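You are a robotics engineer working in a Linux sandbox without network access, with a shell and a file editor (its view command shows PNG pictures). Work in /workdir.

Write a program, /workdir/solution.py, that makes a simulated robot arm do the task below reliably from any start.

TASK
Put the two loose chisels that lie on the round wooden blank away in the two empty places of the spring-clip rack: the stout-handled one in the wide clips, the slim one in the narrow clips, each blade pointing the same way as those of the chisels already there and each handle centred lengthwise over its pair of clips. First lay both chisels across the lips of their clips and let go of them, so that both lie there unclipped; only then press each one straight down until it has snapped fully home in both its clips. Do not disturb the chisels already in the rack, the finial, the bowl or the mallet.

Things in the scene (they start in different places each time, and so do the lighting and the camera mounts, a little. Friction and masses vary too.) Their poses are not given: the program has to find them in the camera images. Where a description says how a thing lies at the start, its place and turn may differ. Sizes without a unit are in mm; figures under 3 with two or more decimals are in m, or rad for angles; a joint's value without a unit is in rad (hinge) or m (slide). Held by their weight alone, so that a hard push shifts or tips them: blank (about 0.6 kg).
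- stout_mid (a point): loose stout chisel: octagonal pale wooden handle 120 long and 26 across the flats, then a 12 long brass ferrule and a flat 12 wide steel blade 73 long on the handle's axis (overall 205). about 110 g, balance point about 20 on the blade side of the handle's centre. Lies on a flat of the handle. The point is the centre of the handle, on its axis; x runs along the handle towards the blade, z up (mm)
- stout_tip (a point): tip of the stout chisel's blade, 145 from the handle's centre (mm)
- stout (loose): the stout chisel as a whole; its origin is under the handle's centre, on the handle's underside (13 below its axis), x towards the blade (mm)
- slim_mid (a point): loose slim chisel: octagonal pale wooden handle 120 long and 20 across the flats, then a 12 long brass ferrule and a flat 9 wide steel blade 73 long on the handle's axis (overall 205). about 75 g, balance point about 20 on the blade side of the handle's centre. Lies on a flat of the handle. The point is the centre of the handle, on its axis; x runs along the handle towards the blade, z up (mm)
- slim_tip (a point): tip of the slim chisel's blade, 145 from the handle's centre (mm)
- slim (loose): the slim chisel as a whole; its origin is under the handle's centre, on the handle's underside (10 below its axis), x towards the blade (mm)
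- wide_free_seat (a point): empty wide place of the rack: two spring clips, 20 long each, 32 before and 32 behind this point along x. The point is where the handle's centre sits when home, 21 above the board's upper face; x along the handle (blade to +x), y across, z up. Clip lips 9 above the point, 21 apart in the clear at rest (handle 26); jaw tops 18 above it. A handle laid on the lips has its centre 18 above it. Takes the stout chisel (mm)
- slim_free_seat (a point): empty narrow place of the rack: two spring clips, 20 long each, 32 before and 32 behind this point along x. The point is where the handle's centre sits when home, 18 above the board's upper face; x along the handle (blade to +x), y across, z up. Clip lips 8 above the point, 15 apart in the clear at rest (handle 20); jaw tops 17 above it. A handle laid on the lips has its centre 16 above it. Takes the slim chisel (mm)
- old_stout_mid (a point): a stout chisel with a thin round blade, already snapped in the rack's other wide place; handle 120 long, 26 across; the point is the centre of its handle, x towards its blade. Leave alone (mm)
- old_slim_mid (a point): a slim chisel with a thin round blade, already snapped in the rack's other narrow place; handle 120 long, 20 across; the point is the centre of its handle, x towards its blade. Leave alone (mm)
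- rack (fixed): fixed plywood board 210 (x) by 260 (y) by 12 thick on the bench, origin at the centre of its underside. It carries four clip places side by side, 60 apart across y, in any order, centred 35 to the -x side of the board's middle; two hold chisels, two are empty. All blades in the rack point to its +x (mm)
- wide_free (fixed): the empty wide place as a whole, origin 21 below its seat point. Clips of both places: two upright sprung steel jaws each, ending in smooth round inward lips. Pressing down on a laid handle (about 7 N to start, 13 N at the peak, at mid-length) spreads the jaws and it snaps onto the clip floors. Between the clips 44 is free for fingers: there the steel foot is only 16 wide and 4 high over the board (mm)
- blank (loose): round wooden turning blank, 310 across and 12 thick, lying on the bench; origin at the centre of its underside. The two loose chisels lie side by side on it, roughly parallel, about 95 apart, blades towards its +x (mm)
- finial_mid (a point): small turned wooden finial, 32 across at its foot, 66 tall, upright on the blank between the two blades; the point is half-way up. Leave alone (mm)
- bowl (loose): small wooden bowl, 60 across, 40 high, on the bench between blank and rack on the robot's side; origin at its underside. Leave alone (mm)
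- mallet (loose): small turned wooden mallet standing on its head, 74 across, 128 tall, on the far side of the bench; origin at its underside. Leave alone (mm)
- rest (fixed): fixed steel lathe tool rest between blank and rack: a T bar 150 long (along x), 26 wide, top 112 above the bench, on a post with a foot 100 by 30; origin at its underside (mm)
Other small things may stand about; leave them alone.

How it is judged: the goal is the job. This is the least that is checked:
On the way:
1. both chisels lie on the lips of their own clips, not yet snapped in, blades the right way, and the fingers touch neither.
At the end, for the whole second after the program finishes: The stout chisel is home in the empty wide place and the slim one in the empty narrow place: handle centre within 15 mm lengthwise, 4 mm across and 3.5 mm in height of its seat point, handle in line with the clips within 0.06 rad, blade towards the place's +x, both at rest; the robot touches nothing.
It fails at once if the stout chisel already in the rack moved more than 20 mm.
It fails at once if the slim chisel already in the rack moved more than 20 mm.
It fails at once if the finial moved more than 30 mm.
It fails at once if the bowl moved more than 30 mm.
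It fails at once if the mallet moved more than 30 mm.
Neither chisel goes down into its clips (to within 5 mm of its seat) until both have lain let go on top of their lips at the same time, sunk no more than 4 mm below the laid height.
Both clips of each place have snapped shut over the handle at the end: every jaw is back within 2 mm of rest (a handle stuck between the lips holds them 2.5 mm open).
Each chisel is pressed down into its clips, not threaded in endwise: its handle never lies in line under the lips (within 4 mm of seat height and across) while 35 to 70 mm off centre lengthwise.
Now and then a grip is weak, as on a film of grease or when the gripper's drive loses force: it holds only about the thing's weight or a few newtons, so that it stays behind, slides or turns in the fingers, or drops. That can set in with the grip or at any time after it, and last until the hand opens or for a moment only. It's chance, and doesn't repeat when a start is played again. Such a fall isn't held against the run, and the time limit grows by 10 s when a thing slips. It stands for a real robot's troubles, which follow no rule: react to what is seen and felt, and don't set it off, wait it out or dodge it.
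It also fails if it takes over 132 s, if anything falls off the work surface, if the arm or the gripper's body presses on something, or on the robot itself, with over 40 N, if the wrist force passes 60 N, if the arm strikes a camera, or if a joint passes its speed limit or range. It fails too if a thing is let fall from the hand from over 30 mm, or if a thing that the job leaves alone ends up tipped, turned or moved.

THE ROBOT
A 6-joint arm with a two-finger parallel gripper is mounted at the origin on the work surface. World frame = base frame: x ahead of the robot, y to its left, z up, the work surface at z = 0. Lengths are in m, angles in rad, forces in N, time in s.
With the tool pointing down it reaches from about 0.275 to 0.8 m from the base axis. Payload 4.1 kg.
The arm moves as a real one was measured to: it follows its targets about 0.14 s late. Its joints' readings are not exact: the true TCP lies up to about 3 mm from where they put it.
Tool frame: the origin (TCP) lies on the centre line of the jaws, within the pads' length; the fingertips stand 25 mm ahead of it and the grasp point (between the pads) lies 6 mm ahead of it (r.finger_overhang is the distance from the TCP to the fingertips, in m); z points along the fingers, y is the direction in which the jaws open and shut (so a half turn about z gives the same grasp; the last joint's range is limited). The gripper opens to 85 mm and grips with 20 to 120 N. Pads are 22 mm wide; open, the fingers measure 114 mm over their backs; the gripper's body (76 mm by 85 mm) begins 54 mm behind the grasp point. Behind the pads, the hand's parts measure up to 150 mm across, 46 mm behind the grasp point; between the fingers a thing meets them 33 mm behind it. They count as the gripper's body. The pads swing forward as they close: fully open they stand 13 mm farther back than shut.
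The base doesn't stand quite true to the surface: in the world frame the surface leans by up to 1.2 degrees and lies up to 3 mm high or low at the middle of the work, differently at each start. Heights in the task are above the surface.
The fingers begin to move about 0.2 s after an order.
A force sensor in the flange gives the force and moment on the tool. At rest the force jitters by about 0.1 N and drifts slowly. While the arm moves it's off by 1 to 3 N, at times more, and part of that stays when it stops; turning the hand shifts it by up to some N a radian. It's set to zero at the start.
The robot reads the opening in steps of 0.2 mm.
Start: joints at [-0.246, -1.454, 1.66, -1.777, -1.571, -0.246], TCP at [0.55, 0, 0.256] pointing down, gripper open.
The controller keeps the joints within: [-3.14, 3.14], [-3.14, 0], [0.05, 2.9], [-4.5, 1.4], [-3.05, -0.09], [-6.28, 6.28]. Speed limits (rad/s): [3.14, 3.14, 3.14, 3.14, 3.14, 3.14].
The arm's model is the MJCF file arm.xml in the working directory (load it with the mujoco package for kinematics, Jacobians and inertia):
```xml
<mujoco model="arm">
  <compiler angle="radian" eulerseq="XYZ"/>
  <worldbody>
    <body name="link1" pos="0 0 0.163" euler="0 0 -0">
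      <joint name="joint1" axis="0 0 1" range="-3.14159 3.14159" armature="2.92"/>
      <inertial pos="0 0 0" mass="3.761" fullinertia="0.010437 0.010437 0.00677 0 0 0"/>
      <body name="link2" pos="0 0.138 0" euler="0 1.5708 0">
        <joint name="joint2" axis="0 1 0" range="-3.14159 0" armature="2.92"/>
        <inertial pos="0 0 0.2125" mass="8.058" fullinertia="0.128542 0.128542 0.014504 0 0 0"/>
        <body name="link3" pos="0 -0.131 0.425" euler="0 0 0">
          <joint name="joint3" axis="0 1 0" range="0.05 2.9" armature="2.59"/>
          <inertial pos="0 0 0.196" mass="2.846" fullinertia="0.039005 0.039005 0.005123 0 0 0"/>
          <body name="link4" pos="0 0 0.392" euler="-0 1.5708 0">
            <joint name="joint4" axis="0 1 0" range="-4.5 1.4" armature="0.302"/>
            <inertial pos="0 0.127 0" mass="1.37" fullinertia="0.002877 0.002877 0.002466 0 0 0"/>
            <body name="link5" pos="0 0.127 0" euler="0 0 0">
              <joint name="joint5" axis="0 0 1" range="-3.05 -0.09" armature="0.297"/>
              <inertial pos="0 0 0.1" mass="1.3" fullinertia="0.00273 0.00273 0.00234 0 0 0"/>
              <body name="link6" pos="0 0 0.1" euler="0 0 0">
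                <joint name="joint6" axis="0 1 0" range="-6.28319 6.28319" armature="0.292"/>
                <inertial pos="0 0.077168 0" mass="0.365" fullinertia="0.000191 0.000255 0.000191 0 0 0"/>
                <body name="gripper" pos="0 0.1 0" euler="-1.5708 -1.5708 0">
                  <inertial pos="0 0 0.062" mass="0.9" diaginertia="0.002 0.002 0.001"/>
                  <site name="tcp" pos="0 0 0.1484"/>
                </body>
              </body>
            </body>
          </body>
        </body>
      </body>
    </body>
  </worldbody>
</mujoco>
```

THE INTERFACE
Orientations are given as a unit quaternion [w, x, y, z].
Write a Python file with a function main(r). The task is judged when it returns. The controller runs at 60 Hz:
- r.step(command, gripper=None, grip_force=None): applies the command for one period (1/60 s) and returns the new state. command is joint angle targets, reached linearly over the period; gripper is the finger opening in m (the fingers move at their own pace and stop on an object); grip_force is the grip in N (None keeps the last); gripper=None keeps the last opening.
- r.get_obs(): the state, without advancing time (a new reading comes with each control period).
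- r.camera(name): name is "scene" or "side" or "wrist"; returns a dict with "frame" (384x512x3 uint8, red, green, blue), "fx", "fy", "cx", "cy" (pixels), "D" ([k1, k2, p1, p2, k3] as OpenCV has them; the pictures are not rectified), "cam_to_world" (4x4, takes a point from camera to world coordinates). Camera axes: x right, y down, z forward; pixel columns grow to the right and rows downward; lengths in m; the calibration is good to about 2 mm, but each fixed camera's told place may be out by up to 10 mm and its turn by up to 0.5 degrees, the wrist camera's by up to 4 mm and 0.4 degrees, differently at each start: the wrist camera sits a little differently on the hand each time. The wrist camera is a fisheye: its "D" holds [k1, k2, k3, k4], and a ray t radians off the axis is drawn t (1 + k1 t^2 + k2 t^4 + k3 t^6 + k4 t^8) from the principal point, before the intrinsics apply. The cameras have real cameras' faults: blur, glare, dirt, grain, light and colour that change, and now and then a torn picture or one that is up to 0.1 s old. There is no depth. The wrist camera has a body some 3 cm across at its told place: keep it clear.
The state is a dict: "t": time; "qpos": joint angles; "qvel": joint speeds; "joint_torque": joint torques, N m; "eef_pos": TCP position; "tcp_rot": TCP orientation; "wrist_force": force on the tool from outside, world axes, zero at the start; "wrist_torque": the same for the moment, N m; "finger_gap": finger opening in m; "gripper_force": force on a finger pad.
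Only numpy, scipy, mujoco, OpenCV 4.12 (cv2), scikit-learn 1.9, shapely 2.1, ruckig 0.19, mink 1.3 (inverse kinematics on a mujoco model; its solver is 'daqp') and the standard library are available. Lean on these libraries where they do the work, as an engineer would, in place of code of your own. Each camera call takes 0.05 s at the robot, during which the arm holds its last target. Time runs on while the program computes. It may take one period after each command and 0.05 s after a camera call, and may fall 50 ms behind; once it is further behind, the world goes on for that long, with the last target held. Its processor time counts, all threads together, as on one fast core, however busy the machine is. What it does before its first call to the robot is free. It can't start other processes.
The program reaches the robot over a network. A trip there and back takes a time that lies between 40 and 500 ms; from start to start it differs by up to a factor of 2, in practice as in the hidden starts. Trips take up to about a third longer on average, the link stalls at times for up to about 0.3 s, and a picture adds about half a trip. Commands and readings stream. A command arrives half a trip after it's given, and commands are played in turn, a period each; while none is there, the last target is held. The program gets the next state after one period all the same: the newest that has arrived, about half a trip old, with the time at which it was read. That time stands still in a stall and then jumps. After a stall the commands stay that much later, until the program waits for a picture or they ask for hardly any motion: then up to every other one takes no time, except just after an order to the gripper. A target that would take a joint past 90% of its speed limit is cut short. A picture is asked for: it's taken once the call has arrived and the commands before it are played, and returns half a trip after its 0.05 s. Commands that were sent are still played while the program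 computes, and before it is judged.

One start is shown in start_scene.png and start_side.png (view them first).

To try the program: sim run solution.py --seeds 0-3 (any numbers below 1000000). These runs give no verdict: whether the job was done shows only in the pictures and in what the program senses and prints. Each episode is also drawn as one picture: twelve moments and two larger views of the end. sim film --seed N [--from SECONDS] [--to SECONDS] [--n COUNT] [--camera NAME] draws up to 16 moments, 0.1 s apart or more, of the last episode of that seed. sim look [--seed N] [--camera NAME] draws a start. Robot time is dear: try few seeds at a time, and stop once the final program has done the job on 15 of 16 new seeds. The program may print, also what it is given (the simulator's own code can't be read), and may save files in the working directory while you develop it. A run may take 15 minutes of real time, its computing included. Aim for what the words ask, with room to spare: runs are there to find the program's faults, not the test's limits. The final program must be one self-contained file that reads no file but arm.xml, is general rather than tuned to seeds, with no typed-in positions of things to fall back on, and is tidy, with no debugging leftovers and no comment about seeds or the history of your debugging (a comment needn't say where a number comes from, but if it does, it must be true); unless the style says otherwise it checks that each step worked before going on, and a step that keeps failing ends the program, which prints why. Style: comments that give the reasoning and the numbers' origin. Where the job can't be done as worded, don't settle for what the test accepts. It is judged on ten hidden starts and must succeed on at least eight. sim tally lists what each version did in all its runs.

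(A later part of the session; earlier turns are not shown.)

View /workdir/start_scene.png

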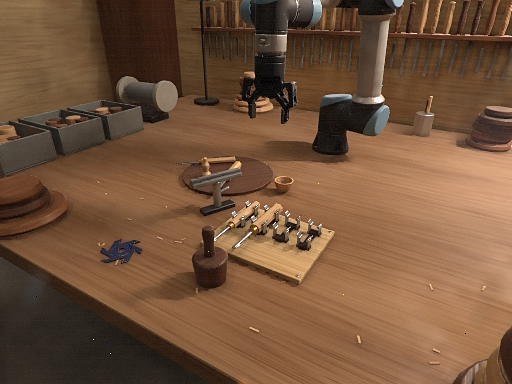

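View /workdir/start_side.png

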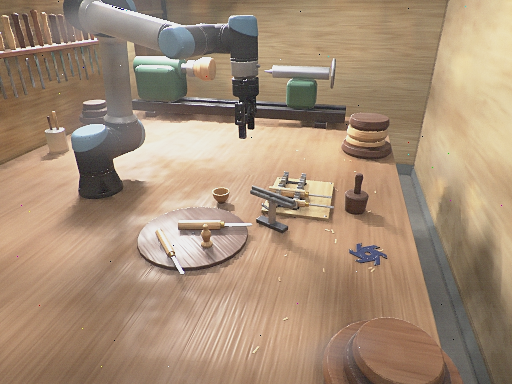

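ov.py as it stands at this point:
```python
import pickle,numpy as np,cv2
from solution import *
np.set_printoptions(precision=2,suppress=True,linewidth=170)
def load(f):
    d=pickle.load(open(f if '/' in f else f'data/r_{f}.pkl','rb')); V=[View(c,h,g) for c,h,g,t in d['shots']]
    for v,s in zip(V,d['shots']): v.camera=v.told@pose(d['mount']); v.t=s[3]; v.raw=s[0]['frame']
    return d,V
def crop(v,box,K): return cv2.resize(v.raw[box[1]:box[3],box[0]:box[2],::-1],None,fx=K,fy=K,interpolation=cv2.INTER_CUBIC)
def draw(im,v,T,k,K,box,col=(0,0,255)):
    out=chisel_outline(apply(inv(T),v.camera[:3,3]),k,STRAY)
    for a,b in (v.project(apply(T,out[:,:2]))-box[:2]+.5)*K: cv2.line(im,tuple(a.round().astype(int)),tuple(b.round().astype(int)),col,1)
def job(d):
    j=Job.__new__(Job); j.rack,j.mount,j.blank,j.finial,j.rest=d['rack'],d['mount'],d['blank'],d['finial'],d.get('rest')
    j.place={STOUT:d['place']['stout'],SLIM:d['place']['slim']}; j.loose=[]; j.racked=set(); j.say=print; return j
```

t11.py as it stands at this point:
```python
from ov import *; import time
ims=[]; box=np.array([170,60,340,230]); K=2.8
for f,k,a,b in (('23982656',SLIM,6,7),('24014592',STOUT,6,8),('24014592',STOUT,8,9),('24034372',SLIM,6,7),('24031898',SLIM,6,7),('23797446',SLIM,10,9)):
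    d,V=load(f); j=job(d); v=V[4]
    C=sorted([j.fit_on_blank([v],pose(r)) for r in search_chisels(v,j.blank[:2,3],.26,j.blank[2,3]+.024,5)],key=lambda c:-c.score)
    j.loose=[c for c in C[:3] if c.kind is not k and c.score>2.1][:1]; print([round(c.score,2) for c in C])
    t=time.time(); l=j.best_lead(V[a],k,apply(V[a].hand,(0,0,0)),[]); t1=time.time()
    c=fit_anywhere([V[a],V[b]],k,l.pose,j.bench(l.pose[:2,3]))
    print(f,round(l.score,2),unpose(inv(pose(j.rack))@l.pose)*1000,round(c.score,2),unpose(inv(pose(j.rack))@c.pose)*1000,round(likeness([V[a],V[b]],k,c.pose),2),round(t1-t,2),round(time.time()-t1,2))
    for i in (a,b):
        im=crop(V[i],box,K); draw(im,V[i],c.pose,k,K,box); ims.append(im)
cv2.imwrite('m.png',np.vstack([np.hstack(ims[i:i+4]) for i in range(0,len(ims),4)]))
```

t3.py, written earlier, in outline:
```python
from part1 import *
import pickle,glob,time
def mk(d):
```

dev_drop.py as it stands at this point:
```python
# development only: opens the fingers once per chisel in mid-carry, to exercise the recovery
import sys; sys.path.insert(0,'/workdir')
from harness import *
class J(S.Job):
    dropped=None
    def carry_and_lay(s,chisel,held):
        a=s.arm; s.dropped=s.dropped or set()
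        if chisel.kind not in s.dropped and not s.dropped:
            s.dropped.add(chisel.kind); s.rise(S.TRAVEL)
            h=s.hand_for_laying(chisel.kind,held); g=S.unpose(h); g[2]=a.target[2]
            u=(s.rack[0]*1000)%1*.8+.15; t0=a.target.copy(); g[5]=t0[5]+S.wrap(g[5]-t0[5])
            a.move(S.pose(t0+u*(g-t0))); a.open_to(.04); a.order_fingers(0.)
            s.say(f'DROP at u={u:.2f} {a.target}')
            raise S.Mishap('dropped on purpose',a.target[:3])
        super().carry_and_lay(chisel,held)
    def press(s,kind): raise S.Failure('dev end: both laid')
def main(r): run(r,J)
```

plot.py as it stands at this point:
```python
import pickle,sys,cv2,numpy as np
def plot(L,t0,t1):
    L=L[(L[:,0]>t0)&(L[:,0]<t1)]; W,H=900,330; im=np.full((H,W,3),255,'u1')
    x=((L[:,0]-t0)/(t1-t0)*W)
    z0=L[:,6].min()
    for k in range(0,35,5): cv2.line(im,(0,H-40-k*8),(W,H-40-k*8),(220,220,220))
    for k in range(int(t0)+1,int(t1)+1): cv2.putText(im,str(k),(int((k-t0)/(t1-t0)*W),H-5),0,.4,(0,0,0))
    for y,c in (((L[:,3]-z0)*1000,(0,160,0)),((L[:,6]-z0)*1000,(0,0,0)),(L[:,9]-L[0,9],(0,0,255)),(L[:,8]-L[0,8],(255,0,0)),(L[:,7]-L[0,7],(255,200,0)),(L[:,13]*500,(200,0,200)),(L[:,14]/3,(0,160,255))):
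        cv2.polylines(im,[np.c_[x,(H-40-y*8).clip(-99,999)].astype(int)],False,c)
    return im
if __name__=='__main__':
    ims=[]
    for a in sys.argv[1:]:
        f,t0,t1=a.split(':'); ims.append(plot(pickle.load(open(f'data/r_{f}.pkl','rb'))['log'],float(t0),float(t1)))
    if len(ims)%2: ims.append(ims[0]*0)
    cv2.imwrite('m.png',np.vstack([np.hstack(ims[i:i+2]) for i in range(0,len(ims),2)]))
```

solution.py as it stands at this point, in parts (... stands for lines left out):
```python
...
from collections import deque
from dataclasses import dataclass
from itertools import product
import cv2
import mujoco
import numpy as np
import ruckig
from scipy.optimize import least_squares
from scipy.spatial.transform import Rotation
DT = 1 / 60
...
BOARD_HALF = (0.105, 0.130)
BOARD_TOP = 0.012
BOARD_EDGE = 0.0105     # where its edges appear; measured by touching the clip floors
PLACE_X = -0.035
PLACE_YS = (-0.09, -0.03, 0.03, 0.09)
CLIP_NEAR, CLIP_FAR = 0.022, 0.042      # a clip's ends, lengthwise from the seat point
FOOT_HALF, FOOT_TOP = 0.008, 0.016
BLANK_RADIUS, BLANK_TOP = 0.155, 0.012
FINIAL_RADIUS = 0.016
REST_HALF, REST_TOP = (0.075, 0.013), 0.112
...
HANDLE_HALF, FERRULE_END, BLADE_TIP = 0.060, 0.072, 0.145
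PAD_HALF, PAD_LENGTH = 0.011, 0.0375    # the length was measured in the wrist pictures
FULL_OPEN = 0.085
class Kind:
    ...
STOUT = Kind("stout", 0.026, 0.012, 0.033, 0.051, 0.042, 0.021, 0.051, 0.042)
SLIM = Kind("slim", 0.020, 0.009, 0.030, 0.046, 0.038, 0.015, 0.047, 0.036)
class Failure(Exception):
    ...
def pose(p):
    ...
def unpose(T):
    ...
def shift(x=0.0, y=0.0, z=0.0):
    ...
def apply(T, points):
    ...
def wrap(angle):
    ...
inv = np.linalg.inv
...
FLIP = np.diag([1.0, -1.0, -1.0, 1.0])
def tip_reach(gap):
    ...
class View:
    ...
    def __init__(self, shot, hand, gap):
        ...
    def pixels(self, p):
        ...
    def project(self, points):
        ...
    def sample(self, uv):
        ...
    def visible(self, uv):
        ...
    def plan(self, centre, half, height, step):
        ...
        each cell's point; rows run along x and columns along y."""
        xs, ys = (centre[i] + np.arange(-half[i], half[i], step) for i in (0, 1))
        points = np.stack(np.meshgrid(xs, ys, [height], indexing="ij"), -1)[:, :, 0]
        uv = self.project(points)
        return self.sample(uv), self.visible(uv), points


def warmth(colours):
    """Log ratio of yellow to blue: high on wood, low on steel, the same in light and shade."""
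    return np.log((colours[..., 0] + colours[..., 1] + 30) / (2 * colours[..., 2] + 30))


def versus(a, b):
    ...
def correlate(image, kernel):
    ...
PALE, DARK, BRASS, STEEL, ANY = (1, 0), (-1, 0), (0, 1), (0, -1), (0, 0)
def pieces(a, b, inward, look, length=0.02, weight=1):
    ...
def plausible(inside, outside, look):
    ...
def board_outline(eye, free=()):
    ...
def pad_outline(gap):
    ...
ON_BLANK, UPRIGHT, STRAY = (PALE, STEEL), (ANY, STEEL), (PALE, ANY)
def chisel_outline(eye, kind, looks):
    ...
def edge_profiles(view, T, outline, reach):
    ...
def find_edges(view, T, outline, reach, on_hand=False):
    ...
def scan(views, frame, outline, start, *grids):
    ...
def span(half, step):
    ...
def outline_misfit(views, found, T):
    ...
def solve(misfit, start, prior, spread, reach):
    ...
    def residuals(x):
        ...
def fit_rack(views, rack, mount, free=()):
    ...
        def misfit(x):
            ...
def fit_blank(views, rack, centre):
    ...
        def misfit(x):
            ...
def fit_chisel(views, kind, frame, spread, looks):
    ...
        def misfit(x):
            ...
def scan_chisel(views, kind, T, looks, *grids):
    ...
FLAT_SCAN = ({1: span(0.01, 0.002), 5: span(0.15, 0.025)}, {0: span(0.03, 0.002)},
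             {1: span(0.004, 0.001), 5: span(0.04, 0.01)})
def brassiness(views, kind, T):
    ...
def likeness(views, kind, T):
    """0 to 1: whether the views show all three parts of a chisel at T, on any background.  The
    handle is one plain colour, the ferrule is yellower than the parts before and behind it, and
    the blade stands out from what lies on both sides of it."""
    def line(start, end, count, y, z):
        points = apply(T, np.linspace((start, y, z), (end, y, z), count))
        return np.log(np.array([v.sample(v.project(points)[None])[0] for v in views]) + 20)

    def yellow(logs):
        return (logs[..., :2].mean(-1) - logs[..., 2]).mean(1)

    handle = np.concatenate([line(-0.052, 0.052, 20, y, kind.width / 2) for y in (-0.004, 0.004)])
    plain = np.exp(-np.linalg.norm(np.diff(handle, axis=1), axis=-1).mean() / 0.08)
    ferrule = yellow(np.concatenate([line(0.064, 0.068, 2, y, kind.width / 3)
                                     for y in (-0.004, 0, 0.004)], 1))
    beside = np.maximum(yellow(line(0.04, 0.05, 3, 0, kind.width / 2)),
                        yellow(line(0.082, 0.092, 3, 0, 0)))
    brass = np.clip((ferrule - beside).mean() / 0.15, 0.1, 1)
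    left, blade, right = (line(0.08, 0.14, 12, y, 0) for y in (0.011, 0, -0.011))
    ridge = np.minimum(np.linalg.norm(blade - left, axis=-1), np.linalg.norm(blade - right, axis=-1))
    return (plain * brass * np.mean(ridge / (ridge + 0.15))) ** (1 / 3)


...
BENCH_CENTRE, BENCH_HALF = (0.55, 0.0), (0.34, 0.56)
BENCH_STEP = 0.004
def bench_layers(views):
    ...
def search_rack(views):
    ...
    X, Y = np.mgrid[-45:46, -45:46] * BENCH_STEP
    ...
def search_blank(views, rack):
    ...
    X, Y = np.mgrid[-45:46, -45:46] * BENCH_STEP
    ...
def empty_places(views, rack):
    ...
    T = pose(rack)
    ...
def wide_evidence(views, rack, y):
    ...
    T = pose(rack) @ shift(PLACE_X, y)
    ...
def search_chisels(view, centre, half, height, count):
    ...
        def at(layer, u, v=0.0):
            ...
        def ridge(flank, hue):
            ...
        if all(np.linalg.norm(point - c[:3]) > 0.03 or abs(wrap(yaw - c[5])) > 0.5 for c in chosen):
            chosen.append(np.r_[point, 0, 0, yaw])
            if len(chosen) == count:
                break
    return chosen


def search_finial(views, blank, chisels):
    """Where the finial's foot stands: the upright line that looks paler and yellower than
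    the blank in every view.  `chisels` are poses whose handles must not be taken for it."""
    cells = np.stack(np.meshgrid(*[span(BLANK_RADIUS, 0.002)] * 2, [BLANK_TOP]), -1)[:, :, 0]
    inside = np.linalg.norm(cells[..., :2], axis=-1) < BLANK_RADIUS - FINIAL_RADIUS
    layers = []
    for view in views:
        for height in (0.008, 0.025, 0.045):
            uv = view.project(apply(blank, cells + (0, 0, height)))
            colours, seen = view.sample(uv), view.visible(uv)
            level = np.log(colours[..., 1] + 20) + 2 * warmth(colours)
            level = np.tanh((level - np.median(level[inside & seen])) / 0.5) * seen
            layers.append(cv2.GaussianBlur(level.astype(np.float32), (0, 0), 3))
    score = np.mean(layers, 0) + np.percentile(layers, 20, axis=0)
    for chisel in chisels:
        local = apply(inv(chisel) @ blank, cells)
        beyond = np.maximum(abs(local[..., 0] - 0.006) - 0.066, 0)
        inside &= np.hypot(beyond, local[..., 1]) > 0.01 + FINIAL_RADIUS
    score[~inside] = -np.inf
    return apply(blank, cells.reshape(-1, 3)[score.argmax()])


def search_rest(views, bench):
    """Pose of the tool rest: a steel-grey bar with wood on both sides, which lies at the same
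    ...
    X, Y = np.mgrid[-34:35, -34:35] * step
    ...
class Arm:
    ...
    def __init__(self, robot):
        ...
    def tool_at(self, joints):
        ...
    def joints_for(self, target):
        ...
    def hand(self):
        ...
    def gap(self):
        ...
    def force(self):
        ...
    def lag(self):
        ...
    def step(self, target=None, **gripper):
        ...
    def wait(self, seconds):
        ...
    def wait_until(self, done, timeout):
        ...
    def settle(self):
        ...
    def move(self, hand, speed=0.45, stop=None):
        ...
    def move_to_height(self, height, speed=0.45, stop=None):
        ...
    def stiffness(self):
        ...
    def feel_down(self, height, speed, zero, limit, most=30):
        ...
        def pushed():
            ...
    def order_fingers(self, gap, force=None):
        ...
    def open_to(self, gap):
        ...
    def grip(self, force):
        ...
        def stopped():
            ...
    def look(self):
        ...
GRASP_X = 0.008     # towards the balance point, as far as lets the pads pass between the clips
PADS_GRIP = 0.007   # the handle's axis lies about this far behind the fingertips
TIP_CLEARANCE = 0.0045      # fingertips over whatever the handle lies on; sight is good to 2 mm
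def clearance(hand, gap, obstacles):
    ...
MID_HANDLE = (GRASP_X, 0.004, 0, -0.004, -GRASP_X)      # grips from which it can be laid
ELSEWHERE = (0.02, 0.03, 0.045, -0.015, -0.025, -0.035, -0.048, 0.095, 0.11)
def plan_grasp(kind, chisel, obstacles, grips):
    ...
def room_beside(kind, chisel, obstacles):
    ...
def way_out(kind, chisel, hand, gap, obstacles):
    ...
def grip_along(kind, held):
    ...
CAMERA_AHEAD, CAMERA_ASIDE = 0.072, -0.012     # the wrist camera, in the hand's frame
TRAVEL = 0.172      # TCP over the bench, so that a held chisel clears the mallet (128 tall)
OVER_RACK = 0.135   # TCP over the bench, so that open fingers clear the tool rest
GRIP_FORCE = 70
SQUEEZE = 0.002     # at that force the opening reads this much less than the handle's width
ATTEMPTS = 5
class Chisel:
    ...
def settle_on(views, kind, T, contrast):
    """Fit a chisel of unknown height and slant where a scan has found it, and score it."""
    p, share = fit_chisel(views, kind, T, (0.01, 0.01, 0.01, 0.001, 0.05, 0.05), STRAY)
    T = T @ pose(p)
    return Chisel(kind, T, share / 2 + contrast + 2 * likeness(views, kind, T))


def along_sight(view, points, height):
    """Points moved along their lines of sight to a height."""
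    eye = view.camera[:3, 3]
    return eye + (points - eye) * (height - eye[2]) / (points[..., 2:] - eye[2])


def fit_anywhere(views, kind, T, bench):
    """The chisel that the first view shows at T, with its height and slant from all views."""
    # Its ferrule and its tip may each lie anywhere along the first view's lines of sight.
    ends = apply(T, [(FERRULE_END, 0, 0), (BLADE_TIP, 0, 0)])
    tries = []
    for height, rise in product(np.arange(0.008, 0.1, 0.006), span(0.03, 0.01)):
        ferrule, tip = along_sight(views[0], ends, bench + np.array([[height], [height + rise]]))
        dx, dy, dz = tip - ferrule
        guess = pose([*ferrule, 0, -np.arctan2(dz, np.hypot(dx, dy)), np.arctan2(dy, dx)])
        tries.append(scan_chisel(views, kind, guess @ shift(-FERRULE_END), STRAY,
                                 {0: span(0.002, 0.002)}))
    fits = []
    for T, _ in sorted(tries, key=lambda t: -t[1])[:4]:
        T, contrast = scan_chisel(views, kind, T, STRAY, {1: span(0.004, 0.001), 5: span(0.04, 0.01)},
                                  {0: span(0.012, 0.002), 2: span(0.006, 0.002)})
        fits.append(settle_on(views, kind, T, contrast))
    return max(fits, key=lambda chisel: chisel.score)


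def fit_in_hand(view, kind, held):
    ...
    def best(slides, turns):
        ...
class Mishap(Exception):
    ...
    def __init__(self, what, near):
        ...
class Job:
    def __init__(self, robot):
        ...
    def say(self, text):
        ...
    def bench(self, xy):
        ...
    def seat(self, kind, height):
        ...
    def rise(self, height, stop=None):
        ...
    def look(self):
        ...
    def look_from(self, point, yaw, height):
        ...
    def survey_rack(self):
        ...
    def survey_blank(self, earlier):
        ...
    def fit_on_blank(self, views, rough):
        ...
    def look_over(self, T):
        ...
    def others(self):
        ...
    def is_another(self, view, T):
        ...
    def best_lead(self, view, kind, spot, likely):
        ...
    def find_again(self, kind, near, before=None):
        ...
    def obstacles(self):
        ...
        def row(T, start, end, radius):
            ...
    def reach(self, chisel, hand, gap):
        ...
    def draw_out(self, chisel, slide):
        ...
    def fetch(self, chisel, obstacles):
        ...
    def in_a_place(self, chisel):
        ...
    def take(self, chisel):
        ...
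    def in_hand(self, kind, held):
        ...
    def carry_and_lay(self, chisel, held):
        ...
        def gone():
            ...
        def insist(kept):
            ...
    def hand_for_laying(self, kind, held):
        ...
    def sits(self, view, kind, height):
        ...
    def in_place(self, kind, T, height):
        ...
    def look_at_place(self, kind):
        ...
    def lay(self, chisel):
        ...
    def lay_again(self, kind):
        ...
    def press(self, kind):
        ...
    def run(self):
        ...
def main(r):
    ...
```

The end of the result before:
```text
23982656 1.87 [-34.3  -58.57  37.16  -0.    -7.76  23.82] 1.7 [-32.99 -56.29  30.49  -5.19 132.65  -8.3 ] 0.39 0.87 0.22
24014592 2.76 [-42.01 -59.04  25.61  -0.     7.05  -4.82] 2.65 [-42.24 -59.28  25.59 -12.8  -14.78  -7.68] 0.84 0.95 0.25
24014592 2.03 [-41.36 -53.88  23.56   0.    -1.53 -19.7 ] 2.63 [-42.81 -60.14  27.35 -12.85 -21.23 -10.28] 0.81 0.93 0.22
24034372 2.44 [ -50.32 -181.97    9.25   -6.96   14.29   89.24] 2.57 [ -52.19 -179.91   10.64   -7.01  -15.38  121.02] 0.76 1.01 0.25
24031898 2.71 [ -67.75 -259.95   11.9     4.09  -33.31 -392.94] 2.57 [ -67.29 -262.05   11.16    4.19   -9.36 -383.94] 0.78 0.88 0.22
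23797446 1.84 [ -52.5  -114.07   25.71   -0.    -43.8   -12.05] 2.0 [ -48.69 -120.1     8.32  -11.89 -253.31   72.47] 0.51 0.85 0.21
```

```bash
cd /workdir; python - <<'E'
from ov import *
d,V=load('23982656'); j=job(d)
for z in (.022,.026,.030):
  for y in (-.057,-.059,-.061):
    T=pose(j.rack)@shift(-.033,y,z); print(z,y,[round(likeness([v],SLIM,T),2) for v in V[6:8]], round(scan_chisel(V[6:8],SLIM,T,STRAY,{0:[0]})[1],2), settle_on(V[6:8],SLIM,T,0).score)
import glob
ims=[]
for f in sorted(glob.glob('data/r_*'))[2:]:
    d,V=load(f); v=V[5]; box=np.array([110,20,400,260]); im=crop(v,box,1.6); fin=d['finial']
    for P in (apply(d['rest'],[(.075,0,.11),(-.075,0,.11)]),apply(d['rest'],[(0,0,.11),(0,0,0),(.05,0,0),(-.05,0,0)]),[fin,fin+(0,0,.066)]): cv2.polylines(im,[((v.project(np.array(P))-box[:2])*1.6).round().astype(int)],False,(0,0,255),2)
    ims.append(im)
cv2.imwrite('m.png',np.vstack([np.hstack(ims[i:i+4]) for i in range(0,8,4)]))
E
```

View /workdir/m.png

```text
0.022 -0.057 [np.float32(0.46), np.float32(0.32)] 0.5 1.0039611275379474
0.022 -0.059 [np.float32(0.49), np.float32(0.35)] 0.51 1.0136677485245924
0.022 -0.061 [np.float32(0.54), np.float32(0.4)] 0.51 1.0048390993705163
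0.026 -0.057 [np.float32(0.45), np.float32(0.31)] 0.53 0.9158574251028208
0.026 -0.059 [np.float32(0.48), np.float32(0.39)] 0.53 0.9718211889266968
0.026 -0.061 [np.float32(0.52), np.float32(0.33)] 0.51 1.0056312313446631
0.03 -0.057 [np.float32(0.44), np.float32(0.32)] 0.56 0.9527003535857568
0.03 -0.059 [np.float32(0.47), np.float32(0.38)] 0.56 0.9790981778731713
0.03 -0.061 [np.float32(0.5), np.float32(0.28)] 0.51 0.9849652281174293
```

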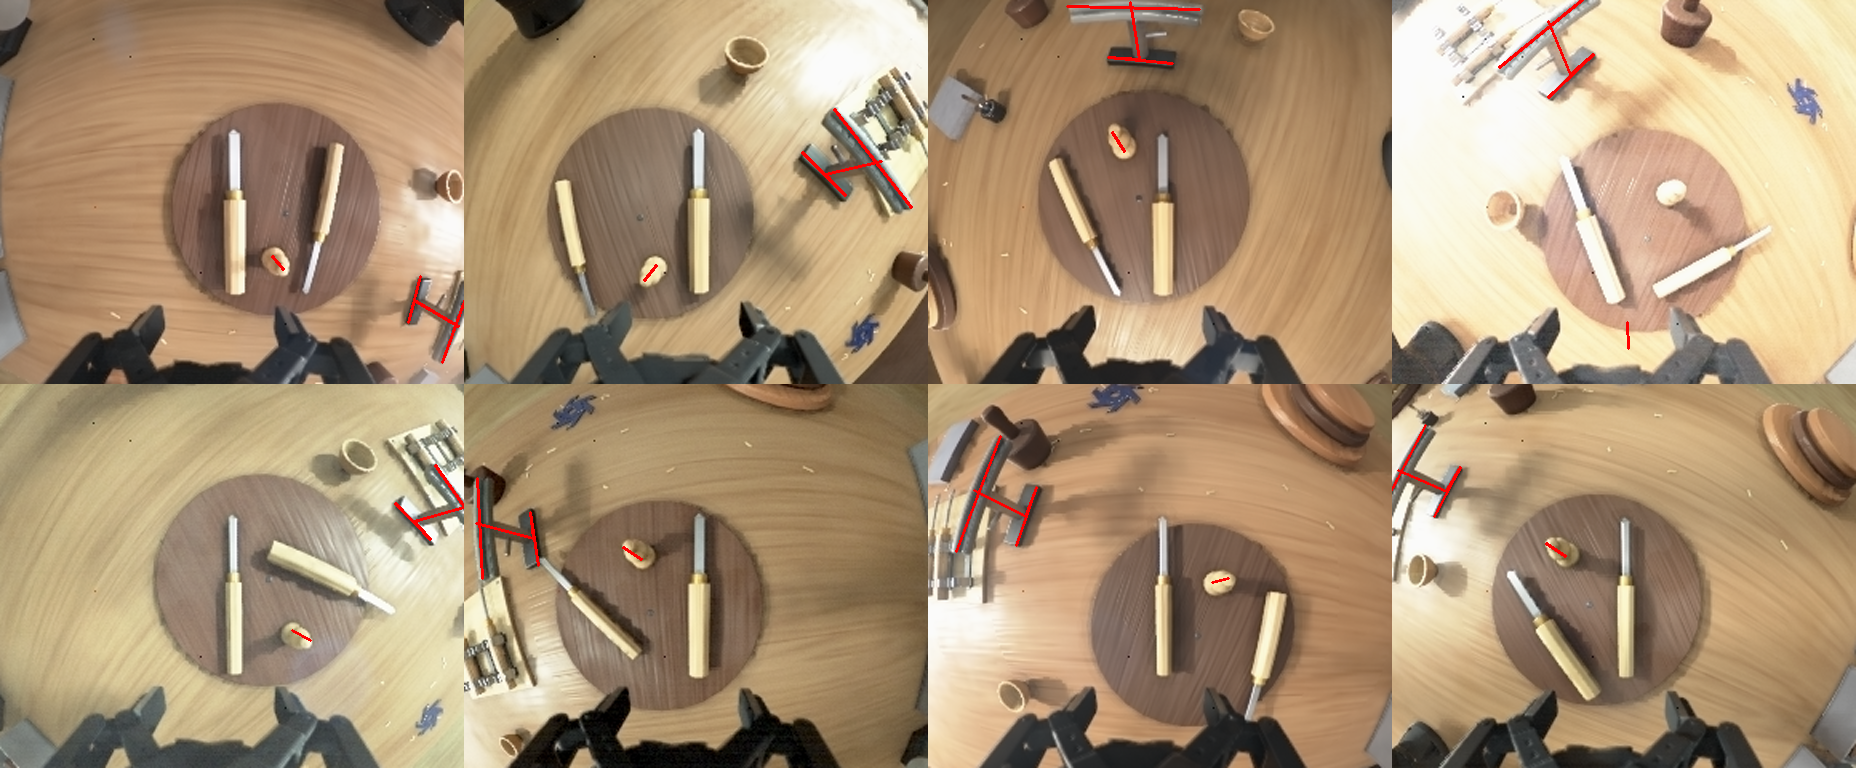

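```bash
cd /workdir; python - <<'E'
s=open('part1.py').read()
s=s.replace('''    beside = np.maximum(yellow(line(0.04, 0.05, 3, 0, kind.width / 2)),
                        yellow(line(0.082, 0.092, 3, 0, 0)))
    brass = np.clip((ferrule - beside).mean() / 0.15, 0.1, 1)''','''    behind, before = yellow(line(0.02, 0.05, 6, 0, kind.width / 2)), yellow(line(0.085, 0.13, 9, 0, 0))
    brass = np.clip(np.minimum((ferrule - behind).mean(), (ferrule - before).mean()) / 0.15, 0.1, 1)''')
a=s.index('def search_finial'); b=s.index('    for chisel in chisels:')
s=s[:a]+'''def search_finial(views, blank, chisels):
    """Where the finial's foot stands: the upright line that looks paler or yellower than the
    blank behind it in every view.  `chisels` are poses whose handles must not be taken for it."""
    cells = np.stack(np.meshgrid(*[span(BLANK_RADIUS, 0.002)] * 2, [BLANK_TOP]), -1)[:, :, 0]
    layers = []
    for view, height in product(views, (0.008, 0.025, 0.045)):
        points = apply(blank, cells + (0, 0, height))
        uv = view.project(points)
        colours = view.sample(uv)
        behind = along_sight(view, points, blank[2, 3] + BLANK_TOP) - blank[:3, 3]
        seen = view.visible(uv) & (np.linalg.norm(behind[..., :2], axis=-1) < BLANK_RADIUS - 0.004)
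        colours[~seen] = np.median(colours[seen], axis=0)
        plain = cv2.medianBlur(colours.clip(0, 255).astype(np.uint8), 45).astype(np.float32)
        level = (np.log((colours[..., 1] + 20) / (plain[..., 1] + 20)).clip(0)
                 + 2 * (warmth(colours) - warmth(plain)).clip(0))
        layers.append(cv2.GaussianBlur(np.tanh(level / 0.5) * seen, (0, 0), 3))
    score = np.mean(layers, 0) + np.percentile(layers, 20, axis=0)
    inside = np.linalg.norm(cells[..., :2], axis=-1) < BLANK_RADIUS - FINIAL_RADIUS
'''+s[b:]
s=s.replace('''        beyond = np.maximum(abs(local[..., 0] - 0.006) - 0.066, 0)
        inside &= np.hypot(beyond, local[..., 1]) > 0.01 + FINIAL_RADIUS''','''        beyond = local[..., 0] - local[..., 0].clip(-HANDLE_HALF, BLADE_TIP)
        half = np.where(local[..., 0] < FERRULE_END, 0.01, 0.004)
        inside &= np.hypot(beyond, local[..., 1]) > half + FINIAL_RADIUS''').replace("poses whose handles must not be taken for it","poses of things not to be taken for it")
p=open('part3.py').read()
a=p.index('def along_sight'); b=p.index('def fit_anywhere')
s=s.replace('def warmth(',p[a:b]+'def warmth(',1); p=p[:a]+p[b:]
open('part1.py','w').write(s); open('part3.py','w').write(p)
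E
cat part1.py part2.py part3.py > solution.py; python t11.py | grep -v float
cat > t12.py <<'E'
from ov import *
from t3 import mk
import glob
for f in sorted(glob.glob('data/r_*')):
    d,V=load(f); j=job(d); v=V[4]
    C=sorted([j.fit_on_blank([v],pose(r)) for r in search_chisels(v,j.blank[:2,3],.26,j.blank[2,3]+.024,5)],key=lambda c:-c.score)
    fin=search_finial(V[4:6],j.blank,[c.pose for c in C[:2]]); print(f,(fin-d['finial'])*1000,np.array([c.score for c in C]))
E
python t12.py; sim run dev_drop.py --seeds 200-201
```

```text
23982656 1.83 [-34.3  -58.57  37.16  -0.    -7.76  23.82] 1.67 [-32.99 -56.29  30.49  -5.19 132.65  -8.3 ] 0.38 0.87 0.22
24014592 2.76 [-42.01 -59.04  25.61  -0.     7.05  -4.82] 2.65 [-42.24 -59.28  25.59 -12.8  -14.78  -7.68] 0.84 0.93 0.23
24014592 2.03 [-41.36 -53.88  23.56   0.    -1.53 -19.7 ] 2.63 [-42.81 -60.14  27.35 -12.85 -21.23 -10.28] 0.81 0.9 0.23
24034372 2.44 [ -50.32 -181.97    9.25   -6.96   14.29   89.24] 2.57 [ -52.19 -179.91   10.64   -7.01  -15.38  121.02] 0.76 0.92 0.23
24031898 2.71 [ -67.75 -259.95   11.9     4.09  -33.31 -392.94] 2.59 [ -67.29 -262.05   11.16    4.19   -9.36 -383.94] 0.79 0.92 0.24
23797446 2.02 [ -61.9  -125.5    68.68  -12.33   21.1   115.3 ] 1.75 [ -53.52 -140.56   40.44  -19.98 -282.82  269.89] 0.57 0.9 0.22
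data/r_22588772.pkl [0. 0. 0.] [2.75 2.71 1.6  1.59 1.15]
data/r_22596326.pkl [0. 0. 0.] [2.76 2.7  1.85 1.14 0.89]
data/r_23292673.pkl [-0.48  3.97 -0.01] [2.82 2.73 1.6  1.11 0.9 ]
data/r_23387035.pkl [ 0.32  1.97 -0.  ] [2.77 2.68 1.73 1.69 1.16]
data/r_23689210.pkl [0. 0. 0.] [2.83 2.82 1.73 1.52 0.82]
data/r_23797446.pkl [179.29 105.98   1.54] [2.77 2.7  1.76 1.26 0.87]
data/r_23982656.pkl [-0.25 -1.98 -0.  ] [2.77 2.43 1.2  1.07 1.07]
data/r_24014592.pkl [0. 0. 0.] [2.8  2.48 1.27 1.17 1.11]
data/r_24031898.pkl [0. 0. 0.] [2.71 2.66 1.24 1.13 1.1 ]
data/r_24034372.pkl [1.83 2.15 0.01] [2.83 2.71 1.89 1.67 1.42]
seed 200: ran (73.35 s, 2.92 s of it while the program computed)
  peaks (forces smoothed over 0.04 s; joint_speed as a share of its limit): {'wrist_N': 9.72, 'joint_speed': 0.64}
  printed:
      7.7 s  rack at [0.53 0.21], outline 94% matched; wide place +0.03, narrow -0.03 (margin 0.87)
     10.8 s  blank at [ 0.45 -0.26], rim 80% matched; chisels' scores 2.8 and 2.5
     19.1 s  holding the slim chisel (19 mm of room)
     21.3 s  DROP at u=0.17 [ 0.46 -0.25  0.17 -0.01  0.01  1.91]
     21.3 s  slim chisel: dropped on purpose
     25.4 s  slim chisel sighted at [ 0.46 -0.27  0.04], score 2.7
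     35.8 s  holding the slim chisel (12 mm of room)
     49.5 s  slim chisel seen [ 1.   1.  -3.3] mm, pitch +0.006 and yaw -0.000 from its place
     49.5 s  the slim chisel lies on its lips
     57.3 s  holding the stout chisel (21 mm of room)
     70.3 s  stout chisel seen [ 0.5  0.6 -0.1] mm, pitch +0.002 and yaw -0.000 from its place
     70.3 s  the stout chisel lies on its lips
     71.7 s  stout chisel seen [ 1.1  0.4 -0.6] mm, pitch +0.012 and yaw +0.003 from its place
     71.7 s  slim chisel seen [ 0.2  0.1 -0.3] mm, pitch -0.012 and yaw -0.003 from its place
    Stopped: dev end: both laid
    data/r_24415061.pkl
seed 201: ran (98.76 s, 4.28 s of it while the program computed)
  peaks (forces smoothed over 0.04 s; joint_speed as a share of its limit): {'wrist_N': 45.56, 'joint_speed': 0.55}
  printed:
      7.1 s  rack at [0.53 0.12], outline 99% matched; wide place +0.09, narrow -0.03 (margin 1.00)
     10.1 s  blank at [ 0.51 -0.27], rim 89% matched; chisels' scores 2.8 and 2.5
     16.8 s  holding the stout chisel (45 mm of room)
     19.5 s  DROP at u=0.74 [ 0.49  0.06  0.16  0.01 -0.01 -0.01]
     19.5 s  stout chisel: dropped on purpose
     23.6 s  stout chisel sighted at [0.51 0.06 0.02], score 2.2
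     34.1 s  stout chisel: it is stuck
     38.6 s  stout chisel sighted at [0.57 0.06 0.02], score 2.4
     56.0 s  stout chisel: it was hemmed in, so it has been moved to the blank
     63.0 s  holding the stout chisel (40 mm of room)
     76.1 s  stout chisel seen [ 0.9  0.  -0.3] mm, pitch +0.023 and yaw -0.001 from its place
     76.1 s  the stout chisel lies on its lips
     83.4 s  holding the slim chisel (27 mm of room)
     95.8 s  slim chisel seen [ 0.9  0.3 -0.2] mm, pitch +0.008 and yaw -0.002 from its place
     95.8 s  the slim chisel lies on its lips
     97.2 s  stout chisel seen [ 0.7  0.4 -1. ] mm, pitch +0.007 and yaw -0.003 from its place
     97.2 s  slim chisel seen [ 1.2 -0.2  0.6] mm, pitch -0.008 and yaw +0.010 from its place
    Stopped: dev end: both laid
    data/r_24435569.pkl
seed 200 drawn, picture: /workdir/pics/film_19_200.png
seed 201 drawn, picture: /workdir/pics/film_19_201.png
2 run
```

```bash
cd /workdir; python plot.py 24435569:26:36 24435569:40:57; sim film --seed 201 --from 29 --to 56 --n 16 --camera wrist; python -c "
import pickle,numpy as np
np.set_printoptions(precision=1,suppress=True,linewidth=150)
L=pickle.load(open('data/r_24435569.pkl','rb'))['log']; L=L[(L[:,0]>30)&(L[:,0]<51)][::15]
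for l in L: print(round(l[0],1),l[4:7]*1000,l[7:10],l[13]*1000)" | awk 'NR<20 || NR>40'
```

View /workdir/pics/part_0_201.png

```text
picture: /workdir/pics/part_1_201.png
30.0 [601.2  57.9  38.4] [0.1 0.3 0.9] 21.06
30.3 [601.2  57.9  36.7] [0.5 0.3 0.6] 21.06
30.5 [601.2  57.9  35. ] [0.1 1.  0.4] 21.06
30.8 [601.3  57.9  34.3] [-11.5   1.2  23.6] 21.06
31.0 [601.4  57.9  34. ] [-21.2   1.1  39.1] 21.06
31.3 [601.2  57.9  36.9] [0.1 0.5 0.8] 21.06
31.5 [601.2  57.8  37.5] [-0.  -1.2  0.9] 1.56
31.8 [601.2  57.7  37.6] [ 0.2 -0.5  0.9] 1.365
32.0 [601.2  57.7  37.6] [-0.1 -0.6  1.1] 1.365
32.3 [602.   57.8  37.5] [-0.7 -1.4  1.3] 1.365
32.5 [610.6  57.9  37.1] [-0.2 -1.8  1.2] 1.365
32.8 [620.2  58.1  36.8] [-2.4 -1.7  3.8] 1.365
33.0 [630.6  58.5  36.5] [-3.5 -1.   7.5] 1.365
33.3 [640.6  58.8  36.3] [-5.6  0.4 11.7] 1.365
33.5 [650.7  59.   36.1] [-6.4 -0.2 15.1] 1.365
33.8 [660.4  59.3  35.9] [-7.6  0.8 18.2] 1.365
34.0 [666.8  59.3  35.9] [-0.2 -0.1 19.4] 1.365
34.3 [654.3  59.1  35.8] [0.5 0.6 0.3] 13.455
34.5 [652.1  59.1  36.2] [ 1.   0.7 -0.2] 13.455
42.1 [661.6  59.9  60. ] [0.4 0.4 0.8] 28.080000000000002
42.4 [661.6  59.9  58.1] [0.  0.8 0.6] 28.080000000000002
42.6 [661.6  59.9  56. ] [-0.   0.4  1.1] 28.080000000000002
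42.9 [661.6  59.9  54.1] [-0.   0.6  1.1] 28.080000000000002
43.1 [661.6  59.9  52.1] [0.5 0.8 0.9] 28.080000000000002
43.4 [661.6  59.9  50.1] [-0.2  0.9  0.9] 28.080000000000002
43.6 [661.6  59.9  48.2] [-0.1  0.5  1.2] 28.080000000000002
43.9 [661.6  59.9  46.2] [-0.3  0.7  0.8] 28.080000000000002
44.1 [661.6  59.9  44.3] [1.1 0.7 0.8] 28.080000000000002
44.4 [661.6  59.9  42.3] [0.6 0.6 0.8] 28.080000000000002
44.6 [661.6  59.9  40.4] [0.1 1.  1.1] 28.080000000000002
44.9 [661.6  59.9  38.3] [-0.3  0.4  0.6] 28.080000000000002
45.1 [661.6  59.9  36.4] [-0.2  0.1  1. ] 28.080000000000002
45.4 [661.6  59.9  35.2] [-0.1  0.8  1.3] 28.080000000000002
45.6 [661.6  59.9  35.1] [-0.3  0.6  1.1] 28.080000000000002
45.9 [661.6  59.9  35.1] [-0.3  0.5  1. ] 17.159999999999997
46.1 [661.6  59.9  35.2] [-1.  -0.1  2.4] 1.365
46.4 [661.6  59.8  35.2] [-0.7  0.   2.2] 1.365
46.6 [661.7  59.8  35.2] [-0.6 -0.1  2.3] 1.365
46.9 [666.3  60.   35.4] [-0.7  0.  -0.2] 1.365
47.1 [676.   60.4  35.7] [-0.5 -0.2 -0.3] 1.365
47.4 [686.3  60.8  36.1] [-0.4  0.5 -0.6] 1.365
47.6 [696.3  61.2  36.5] [ 0.1  0.3 -0.6] 1.365
47.9 [701.2  61.4  37.6] [-0.5  0.4 -1.6] 1.365
48.1 [701.5  61.4  47.7] [ 0.   0.7 -1. ] 1.365
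48.4 [701.6  61.4  60.2] [ 0.6  0.3 -1.3] 1.365
48.6 [701.5  61.4  67.6] [-0.1  0.2 -1.7] 1.365
48.9 [701.6  61.4 105.6] [ 1.3  1.  -1. ] 1.365
49.1 [702.1  61.4 161.5] [-0.2  0.5 -0.2] 1.365
49.4 [699.8  57.8 169.9] [ 0.5  2.3 -0.1] 1.365
49.6 [674.7   3.6 170.2] [1.2 1.7 0.3] 1.365
49.9 [ 624.6 -103.7  170.4] [ 0.5  2.1 -1.6] 1.365
50.1 [ 571.4 -215.9  170.4] [ 1.   1.2 -0.7] 1.365
50.4 [ 521.9 -319.2  170.3] [-0.3 -0.9 -0.8] 1.365
50.6 [ 502.  -359.   170.2] [ 0.4  0.2 -0.2] 1.365
50.9 [ 500.9 -361.6  157.1] [ 0.8  0.8 -0.1] 1.365
```

```text
The path /workdir/pics/part_0_201.png does not exist. Please provide a valid path.
```

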